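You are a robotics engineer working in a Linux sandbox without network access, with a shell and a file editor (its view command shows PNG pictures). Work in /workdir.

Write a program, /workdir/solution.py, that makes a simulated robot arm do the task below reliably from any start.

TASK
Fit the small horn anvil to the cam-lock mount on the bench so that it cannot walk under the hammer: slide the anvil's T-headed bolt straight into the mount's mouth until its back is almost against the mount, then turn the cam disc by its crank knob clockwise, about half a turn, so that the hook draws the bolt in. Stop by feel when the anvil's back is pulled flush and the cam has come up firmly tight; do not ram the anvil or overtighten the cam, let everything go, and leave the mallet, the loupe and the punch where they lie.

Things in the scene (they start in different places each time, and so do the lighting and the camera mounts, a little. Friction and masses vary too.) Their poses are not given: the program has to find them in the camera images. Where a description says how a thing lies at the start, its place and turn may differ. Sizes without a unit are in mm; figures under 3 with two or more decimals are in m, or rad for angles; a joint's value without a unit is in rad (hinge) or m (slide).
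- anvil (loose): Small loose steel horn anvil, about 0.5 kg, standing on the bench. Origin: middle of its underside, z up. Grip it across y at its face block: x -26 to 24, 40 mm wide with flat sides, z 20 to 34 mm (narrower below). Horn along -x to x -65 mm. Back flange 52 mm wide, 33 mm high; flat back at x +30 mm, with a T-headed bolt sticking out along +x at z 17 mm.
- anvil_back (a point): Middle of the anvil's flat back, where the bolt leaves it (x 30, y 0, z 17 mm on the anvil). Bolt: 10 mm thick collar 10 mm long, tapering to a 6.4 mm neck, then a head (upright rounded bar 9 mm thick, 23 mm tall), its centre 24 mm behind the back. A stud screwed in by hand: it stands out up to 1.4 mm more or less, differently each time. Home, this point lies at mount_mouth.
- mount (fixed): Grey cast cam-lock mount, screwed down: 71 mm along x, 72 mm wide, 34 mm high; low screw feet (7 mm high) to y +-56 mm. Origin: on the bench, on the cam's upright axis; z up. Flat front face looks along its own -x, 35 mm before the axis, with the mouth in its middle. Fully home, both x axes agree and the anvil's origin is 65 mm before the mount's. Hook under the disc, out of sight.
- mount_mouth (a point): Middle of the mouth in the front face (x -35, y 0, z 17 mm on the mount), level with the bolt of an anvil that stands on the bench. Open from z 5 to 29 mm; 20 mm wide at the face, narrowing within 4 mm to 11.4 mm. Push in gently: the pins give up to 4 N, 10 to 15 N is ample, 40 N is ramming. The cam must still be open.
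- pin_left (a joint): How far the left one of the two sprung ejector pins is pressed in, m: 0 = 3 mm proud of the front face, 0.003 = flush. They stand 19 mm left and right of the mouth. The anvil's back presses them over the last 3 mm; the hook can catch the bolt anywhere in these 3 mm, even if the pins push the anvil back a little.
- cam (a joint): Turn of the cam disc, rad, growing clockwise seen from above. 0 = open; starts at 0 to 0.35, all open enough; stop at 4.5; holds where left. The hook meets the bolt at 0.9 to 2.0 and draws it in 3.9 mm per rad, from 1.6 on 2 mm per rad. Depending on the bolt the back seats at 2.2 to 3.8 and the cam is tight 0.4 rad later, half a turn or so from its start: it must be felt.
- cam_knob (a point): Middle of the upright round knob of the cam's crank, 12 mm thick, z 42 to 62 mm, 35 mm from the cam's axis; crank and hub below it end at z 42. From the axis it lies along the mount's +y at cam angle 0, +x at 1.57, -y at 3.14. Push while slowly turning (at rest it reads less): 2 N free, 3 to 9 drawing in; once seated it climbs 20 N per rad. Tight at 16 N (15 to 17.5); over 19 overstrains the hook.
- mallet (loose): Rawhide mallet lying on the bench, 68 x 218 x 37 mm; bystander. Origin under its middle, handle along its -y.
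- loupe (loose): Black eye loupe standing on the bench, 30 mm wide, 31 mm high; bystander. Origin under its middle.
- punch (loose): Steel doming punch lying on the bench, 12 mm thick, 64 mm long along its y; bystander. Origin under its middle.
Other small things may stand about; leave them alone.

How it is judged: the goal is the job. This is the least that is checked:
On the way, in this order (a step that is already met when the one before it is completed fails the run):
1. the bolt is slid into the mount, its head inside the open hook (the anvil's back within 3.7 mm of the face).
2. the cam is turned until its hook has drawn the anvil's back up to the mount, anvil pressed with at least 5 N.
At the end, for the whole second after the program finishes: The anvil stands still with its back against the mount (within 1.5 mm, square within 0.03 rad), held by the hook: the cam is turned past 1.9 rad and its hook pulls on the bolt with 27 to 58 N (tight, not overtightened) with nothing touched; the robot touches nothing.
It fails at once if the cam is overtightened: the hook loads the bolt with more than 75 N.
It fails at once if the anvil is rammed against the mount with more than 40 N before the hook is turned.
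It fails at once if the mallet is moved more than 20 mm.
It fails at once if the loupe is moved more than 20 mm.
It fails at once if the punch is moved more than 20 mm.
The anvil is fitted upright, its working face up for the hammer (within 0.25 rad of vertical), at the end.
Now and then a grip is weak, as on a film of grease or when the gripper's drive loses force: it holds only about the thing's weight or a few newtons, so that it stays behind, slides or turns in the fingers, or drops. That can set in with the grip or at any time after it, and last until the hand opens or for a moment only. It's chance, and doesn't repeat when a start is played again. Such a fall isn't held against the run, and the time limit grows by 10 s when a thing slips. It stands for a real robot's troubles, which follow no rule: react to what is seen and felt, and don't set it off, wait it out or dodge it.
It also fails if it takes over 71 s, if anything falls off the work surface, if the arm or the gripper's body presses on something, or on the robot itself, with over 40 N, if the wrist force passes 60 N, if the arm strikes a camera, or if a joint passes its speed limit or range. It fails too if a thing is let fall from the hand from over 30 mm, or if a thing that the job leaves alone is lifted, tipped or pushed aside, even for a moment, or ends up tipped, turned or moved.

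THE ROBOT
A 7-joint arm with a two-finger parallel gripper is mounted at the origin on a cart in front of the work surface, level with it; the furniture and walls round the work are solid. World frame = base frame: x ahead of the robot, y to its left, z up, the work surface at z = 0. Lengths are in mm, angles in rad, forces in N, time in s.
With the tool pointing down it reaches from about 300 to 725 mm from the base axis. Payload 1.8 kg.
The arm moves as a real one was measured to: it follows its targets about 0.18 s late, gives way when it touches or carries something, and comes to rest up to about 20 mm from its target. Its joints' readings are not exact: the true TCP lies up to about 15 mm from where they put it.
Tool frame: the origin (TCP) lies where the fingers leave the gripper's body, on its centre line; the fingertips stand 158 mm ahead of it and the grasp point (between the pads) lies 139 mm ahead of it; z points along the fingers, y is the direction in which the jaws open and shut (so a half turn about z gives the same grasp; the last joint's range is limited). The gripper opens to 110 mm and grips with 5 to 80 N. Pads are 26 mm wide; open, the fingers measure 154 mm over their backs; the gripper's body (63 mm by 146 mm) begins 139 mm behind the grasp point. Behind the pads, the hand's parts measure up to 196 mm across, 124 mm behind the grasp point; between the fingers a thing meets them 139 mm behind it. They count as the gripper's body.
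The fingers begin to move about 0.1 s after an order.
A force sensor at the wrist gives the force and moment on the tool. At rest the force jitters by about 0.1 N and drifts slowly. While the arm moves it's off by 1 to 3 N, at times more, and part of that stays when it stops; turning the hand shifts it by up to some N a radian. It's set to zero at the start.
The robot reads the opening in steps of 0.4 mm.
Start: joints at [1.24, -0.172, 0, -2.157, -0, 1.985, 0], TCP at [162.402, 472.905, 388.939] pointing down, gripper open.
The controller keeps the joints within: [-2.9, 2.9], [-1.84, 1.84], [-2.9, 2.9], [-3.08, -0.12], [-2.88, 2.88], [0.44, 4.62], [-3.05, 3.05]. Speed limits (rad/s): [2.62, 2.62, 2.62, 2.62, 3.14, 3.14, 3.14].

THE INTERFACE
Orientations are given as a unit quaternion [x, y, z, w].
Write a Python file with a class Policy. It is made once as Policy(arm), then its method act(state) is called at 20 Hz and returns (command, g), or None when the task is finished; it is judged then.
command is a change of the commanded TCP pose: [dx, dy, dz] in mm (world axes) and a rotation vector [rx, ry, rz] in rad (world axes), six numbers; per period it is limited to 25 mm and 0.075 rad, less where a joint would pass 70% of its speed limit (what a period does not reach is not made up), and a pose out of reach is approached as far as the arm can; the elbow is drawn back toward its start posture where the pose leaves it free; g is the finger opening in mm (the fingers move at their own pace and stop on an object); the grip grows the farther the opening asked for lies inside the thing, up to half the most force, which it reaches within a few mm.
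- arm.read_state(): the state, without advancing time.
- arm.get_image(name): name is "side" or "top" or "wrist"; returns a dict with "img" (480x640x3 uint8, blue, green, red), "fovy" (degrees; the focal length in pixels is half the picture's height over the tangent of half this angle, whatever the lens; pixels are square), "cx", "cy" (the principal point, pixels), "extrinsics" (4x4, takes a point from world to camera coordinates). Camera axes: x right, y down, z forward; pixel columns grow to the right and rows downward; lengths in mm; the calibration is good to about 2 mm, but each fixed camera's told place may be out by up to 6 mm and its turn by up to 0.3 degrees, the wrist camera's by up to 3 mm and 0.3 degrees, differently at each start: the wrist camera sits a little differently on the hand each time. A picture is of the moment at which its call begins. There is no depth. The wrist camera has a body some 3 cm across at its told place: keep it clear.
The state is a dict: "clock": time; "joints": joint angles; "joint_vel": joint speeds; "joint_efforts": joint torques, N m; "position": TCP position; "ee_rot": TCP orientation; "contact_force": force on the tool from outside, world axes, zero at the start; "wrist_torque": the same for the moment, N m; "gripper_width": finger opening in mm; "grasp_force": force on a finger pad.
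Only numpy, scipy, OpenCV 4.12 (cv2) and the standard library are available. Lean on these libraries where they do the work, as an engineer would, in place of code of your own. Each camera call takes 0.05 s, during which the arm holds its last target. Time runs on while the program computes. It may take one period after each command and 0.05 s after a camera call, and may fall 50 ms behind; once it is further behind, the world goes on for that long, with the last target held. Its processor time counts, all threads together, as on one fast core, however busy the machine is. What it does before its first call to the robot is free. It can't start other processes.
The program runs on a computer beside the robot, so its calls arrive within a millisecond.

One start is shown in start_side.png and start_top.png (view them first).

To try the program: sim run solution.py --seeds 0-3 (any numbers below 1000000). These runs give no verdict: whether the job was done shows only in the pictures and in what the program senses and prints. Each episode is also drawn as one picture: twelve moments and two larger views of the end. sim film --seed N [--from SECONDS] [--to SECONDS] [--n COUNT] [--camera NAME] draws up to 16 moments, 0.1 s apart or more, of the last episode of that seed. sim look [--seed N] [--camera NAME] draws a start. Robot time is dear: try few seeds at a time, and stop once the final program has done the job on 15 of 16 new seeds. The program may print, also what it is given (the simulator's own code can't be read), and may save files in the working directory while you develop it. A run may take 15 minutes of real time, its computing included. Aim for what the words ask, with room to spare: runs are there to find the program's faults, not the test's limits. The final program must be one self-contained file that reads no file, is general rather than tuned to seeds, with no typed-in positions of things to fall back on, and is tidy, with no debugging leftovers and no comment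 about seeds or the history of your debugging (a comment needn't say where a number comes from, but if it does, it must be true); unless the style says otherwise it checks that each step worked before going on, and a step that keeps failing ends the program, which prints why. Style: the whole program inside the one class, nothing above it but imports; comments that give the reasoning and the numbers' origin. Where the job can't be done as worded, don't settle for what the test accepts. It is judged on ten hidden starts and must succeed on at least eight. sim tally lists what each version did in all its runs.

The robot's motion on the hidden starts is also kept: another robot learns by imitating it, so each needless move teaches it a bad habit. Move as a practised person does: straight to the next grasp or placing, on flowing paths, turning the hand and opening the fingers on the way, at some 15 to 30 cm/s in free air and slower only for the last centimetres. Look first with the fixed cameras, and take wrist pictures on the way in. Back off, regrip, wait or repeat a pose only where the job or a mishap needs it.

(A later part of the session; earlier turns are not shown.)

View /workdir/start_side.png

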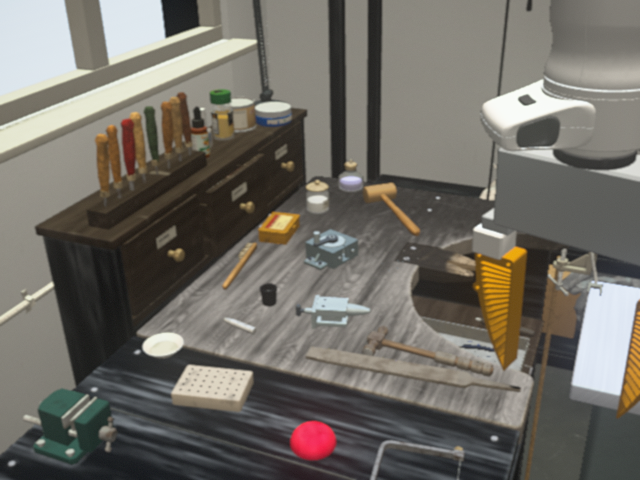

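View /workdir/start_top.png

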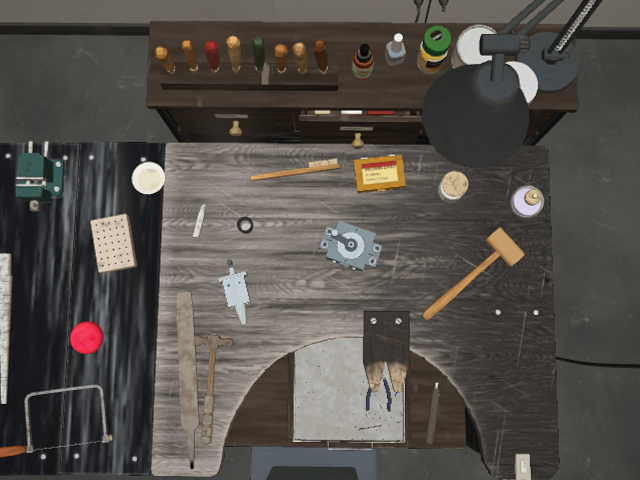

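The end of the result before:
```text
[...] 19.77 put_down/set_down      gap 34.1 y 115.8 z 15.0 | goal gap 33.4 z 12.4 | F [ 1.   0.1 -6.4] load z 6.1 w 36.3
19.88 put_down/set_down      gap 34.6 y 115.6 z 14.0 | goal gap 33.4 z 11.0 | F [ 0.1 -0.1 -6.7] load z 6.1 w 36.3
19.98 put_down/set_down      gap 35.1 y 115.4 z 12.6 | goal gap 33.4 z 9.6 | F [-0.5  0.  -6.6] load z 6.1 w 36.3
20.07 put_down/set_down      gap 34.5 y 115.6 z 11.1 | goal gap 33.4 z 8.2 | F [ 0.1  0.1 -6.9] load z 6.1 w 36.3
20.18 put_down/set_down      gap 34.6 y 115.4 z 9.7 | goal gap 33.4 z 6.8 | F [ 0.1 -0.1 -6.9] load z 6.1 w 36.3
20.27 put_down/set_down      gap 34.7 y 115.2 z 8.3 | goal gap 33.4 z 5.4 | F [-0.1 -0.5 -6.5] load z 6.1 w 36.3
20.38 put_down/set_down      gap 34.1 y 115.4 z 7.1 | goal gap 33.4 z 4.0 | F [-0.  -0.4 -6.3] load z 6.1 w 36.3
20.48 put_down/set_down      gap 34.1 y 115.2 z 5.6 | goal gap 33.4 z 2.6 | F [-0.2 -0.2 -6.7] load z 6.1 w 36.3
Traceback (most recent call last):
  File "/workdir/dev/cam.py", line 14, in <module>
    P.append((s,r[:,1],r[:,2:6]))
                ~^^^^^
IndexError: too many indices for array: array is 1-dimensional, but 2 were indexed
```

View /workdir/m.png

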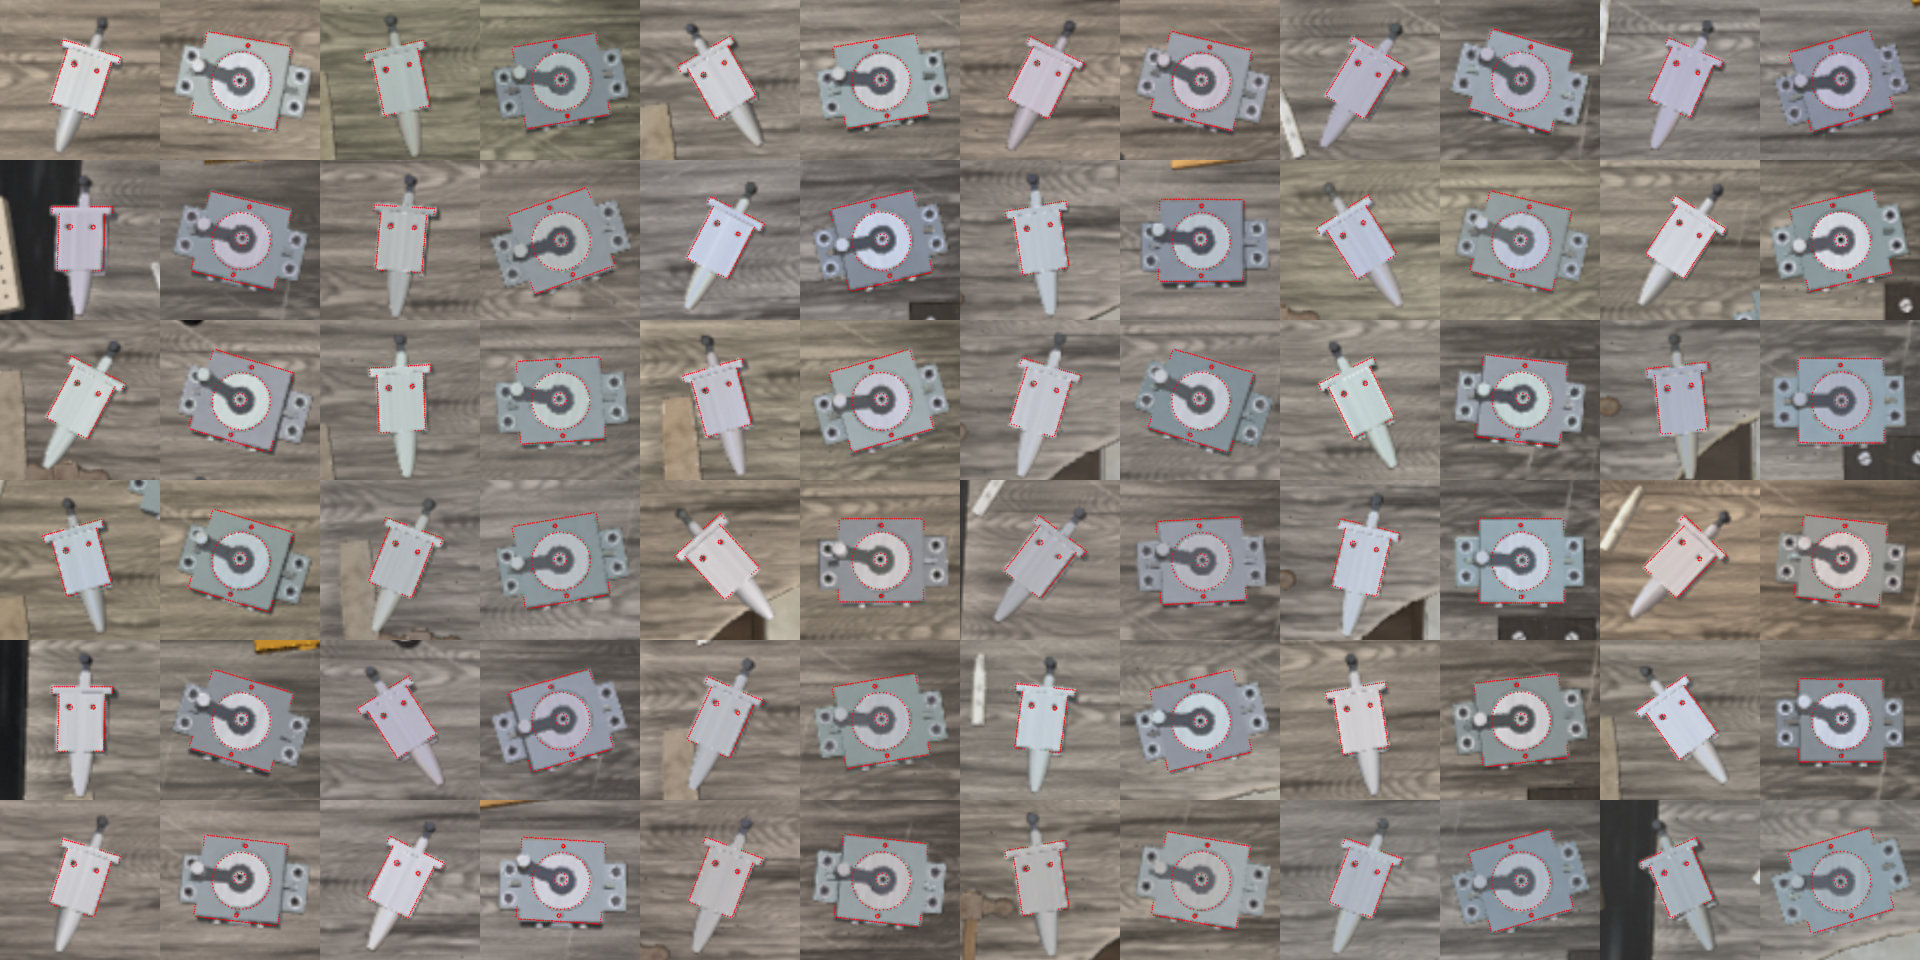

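```bash
cd /workdir && python3 dev/show.py 33 | grep -E '^  ' | head -50; python3 -c "
import cv2
m=cv2.imread('m2.png');cv2.imwrite('m2.png',m[:800])"; cat dev/dbg.py dev/refind.py
```

View /workdir/m2.png

```text
  2.11 im1 anvil [454.45 109.63   2.81] 0.087 share 0.00 moved [-4.86 -1.68  2.81]
  2.11 im1 anvil [472.91 109.94  15.44] 0.136 share 0.38 moved [-0.54  2.91 15.44]
  2.41 im2 anvil [466.85 113.42  20.73] 0.145 share 0.00 moved [ 7.53  2.11 20.73]
  2.41 im2 anvil [473.96 106.79   9.09] 0.141 share 0.50 moved [0.05 0.53 9.09]
  3.16 im3 mount [549.95 -17.85   7.51] -0.121 share 0.09 moved [0.55 5.77 7.51]
  3.16 im3 mount [563.4  -16.16   8.32] -0.179 share 0.00 moved [1.39 5.11 8.32]
  3.16 im3 anvil [461.07 110.84  -7.31] 0.459 share 0.00 moved [ 1.76 -0.47 -7.31]
  3.16 im3 anvil [472.47 107.31   5.63] 0.145 share 1.00 moved [0.51 0.46 5.63]
  3.38 im4 anvil [472.5  107.29   5.69] 0.142 share 0.94 moved [ 0.02 -0.02  0.06]
  3.48 im5 anvil [472.54 107.17   5.47] 0.145 share 1.00 moved [ 0.04 -0.12 -0.22]
  4.33 im6 held [471.73 107.05   4.62] 0.141 share 0.81 moved [-0.87  0.24 -0.85]
  4.97 im7 held [469.9   85.31  50.18] 0.019 share 0.88 moved [ 0.34 -0.07  0.92]
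  4.97 im7 mount [549.89 -24.67  -1.59] -0.121 share 0.10 moved [ 0.48 -1.05 -1.59]
  4.97 im7 mount [561.03 -29.3    7.98] -0.183 share 0.40 moved [1.04 4.96 7.98]
  5.28 im8 held [455.42  21.34  46.38] -0.112 share 0.94 moved [ 0.19 -0.    0.23]
  5.28 im8 mount [548.19 -22.33 -12.76] -0.127 share 0.00 moved [ -1.22   1.29 -12.76]
  5.28 im8 mount [560.86 -30.48   6.29] -0.180 share 0.33 moved [0.68 1.13 6.29]
  9.32 im9 mount [548.24 -24.84  -0.56] -0.023 share 0.00 moved [-1.17 -1.22 -0.56]
  9.32 im9 mount [563.45 -18.12   8.26] -0.183 share 0.00 moved [0.22 4.89 8.26]
  9.32 im9 anvil [472.66 104.52   6.16] 0.139 share 0.88 moved [-0.03 -1.64  0.7 ]
  9.47 im10 anvil [472.45 104.51   5.38] 0.140 share 0.88 moved [-0.21 -0.01 -0.79]
  9.57 im11 anvil [472.61 104.52   5.78] 0.139 share 0.94 moved [0.16 0.02 0.4 ]
  10.53 im12 held [471.65 104.92   4.6 ] 0.133 share 0.81 moved [-0.89 -0.08 -1.17]
  11.18 im13 held [469.35  83.61  49.28] 0.016 share 0.94 moved [ 0.12 -0.18  0.27]
  11.18 im13 mount [550.08 -23.42  -0.59] -0.124 share 0.06 moved [ 0.67  0.2  -0.59]
  11.18 im13 mount [560.95 -29.92   8.05] -0.183 share 0.17 moved [-0.19  4.91  8.05]
  11.47 im14 held [454.55  19.58  45.89] -0.110 share 0.88 moved [ 0.24 -0.04  0.29]
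  11.47 im14 mount [548.25 -21.86 -12.08] -0.125 share 0.00 moved [ -1.16   1.76 -12.08]
  11.47 im14 mount [560.84 -30.59   6.34] -0.180 share 0.53 moved [0.66 1.02 6.34]
  15.47 im15 mount [548.22 -25.69  -3.74] -0.025 share 0.00 moved [-1.18 -2.07 -3.74]
  15.47 im15 mount [563.51 -18.15   8.26] -0.182 share 0.00 moved [0.29 4.87 8.26]
  15.47 im15 anvil [472.48 105.74   5.92] 0.138 share 1.00 moved [-0.1  -1.5   0.14]
  15.62 im16 anvil [472.4  105.79   5.23] 0.140 share 1.00 moved [-0.07  0.05 -0.69]
  15.72 im17 anvil [472.5  105.77   5.58] 0.140 share 1.00 moved [ 0.1  -0.02  0.36]
  16.68 im18 held [471.54 106.     4.52] 0.131 share 1.00 moved [-0.92 -0.08 -1.06]
  17.32 im19 held [469.28  84.39  49.15] 0.007 share 1.00 moved [0.03 0.01 0.13]
  17.32 im19 mount [549.67 -25.84  -2.66] -0.127 share 0.12 moved [ 0.26 -2.21 -2.66]
  17.32 im19 mount [560.87 -30.5    8.  ] -0.182 share 0.22 moved [-0.27  4.33  8.  ]
  17.62 im20 held [454.65  20.93  45.72] -0.119 share 1.00 moved [ 0.23 -0.03  0.27]
  17.62 im20 mount [547.94 -23.47 -12.48] -0.115 share 0.00 moved [ -1.47   0.15 -12.48]
  17.62 im20 mount [560.85 -30.66   6.07] -0.181 share 0.33 moved [0.66 0.96 6.07]
  21.62 im21 mount [550.67 -22.17   0.58] -0.123 share 0.12 moved [1.26 1.45 0.58]
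  21.62 im21 mount [563.54 -18.19   8.32] -0.181 share 0.00 moved [0.31 4.82 8.32]
  21.62 im21 anvil [472.32 105.38   5.55] 0.135 share 1.00 moved [ 0.33 -1.63 -0.03]
import sys,pickle;sys.path[:0]=['.','dev']
import numpy as np,cv2
from solution import Policy
class A:
    def read_state(s): return s.st
    def get_image(s,n): return s.im
a=A();p=Policy(a);p.sense=lambda s:None;out=[]
for arg in sys.argv[1:]:
    s,k=arg.split(':');k=int(k);L,I,E=pickle.load(open('data/s%s.pkl'%s,'rb'));_,a.st,a.im=I[k];v=p.look()
    e=[e for e in E if e[1]==k and e[2]=='anvil'][-1];loc={}
    def tr(f,ev,x):
        if f.f_code.co_name=='fit_edges' and ev=='return': loc.update(f.f_locals)
    sys.setprofile(tr);po,sh=p.fit_edges('anvil',v,e[4]);sys.setprofile(None);print(sh,[(loc['agree'][g].sum(),g.sum()) for g in loc['groups']])
    im=a.im['img'].copy();im[v['shown']==0]//=2;im=cv2.resize(im,None,fx=5,fy=5,interpolation=cv2.INTER_CUBIC)
    for u,ok in zip(loc['found'],loc['agree']): cv2.circle(im,tuple((u*5+2).astype(int)),2,(0,200,0) if ok else (0,0,255),-1)
    out.append(im[1000:1850,1130:1880])
cv2.imwrite('m2.png',np.hstack(out))
import sys,pickle,time;sys.path[:0]=['.','dev']
import numpy as np,cv2
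from solution import Policy
np.set_printoptions(precision=2,suppress=True,linewidth=220)
class A:
    def read_state(s): return s.st
    def get_image(s,n): return s.im
a=A();p=Policy(a);p.sense=lambda s:None;rng=np.random.default_rng(0)
for s in sys.argv[1:]:
    L,I,E=pickle.load(open('data/s%s.pkl'%s,'rb'));p.mount=[e for e in E if e[2]=='mount'][-1][4]
    for t,k,name,g,po,sh in E:
        if sh<.45: continue
        _,a.st,a.im=I[k];v=p.look();po,sh=p.fit_edges(name,v,po);o=[]
        for i in range(8):
            r=p.find(name,v,po+rng.uniform(-1,1,4)*[12,12,8,.05],20,.1);o.append('-' if r is None else '.' if np.abs(r-po)[:3].max()<1.5 else 'X%.0f'%np.abs(r-po)[:3].max())
        print(s,k,name,po,'%.2f'%sh,' '.join(o))
```

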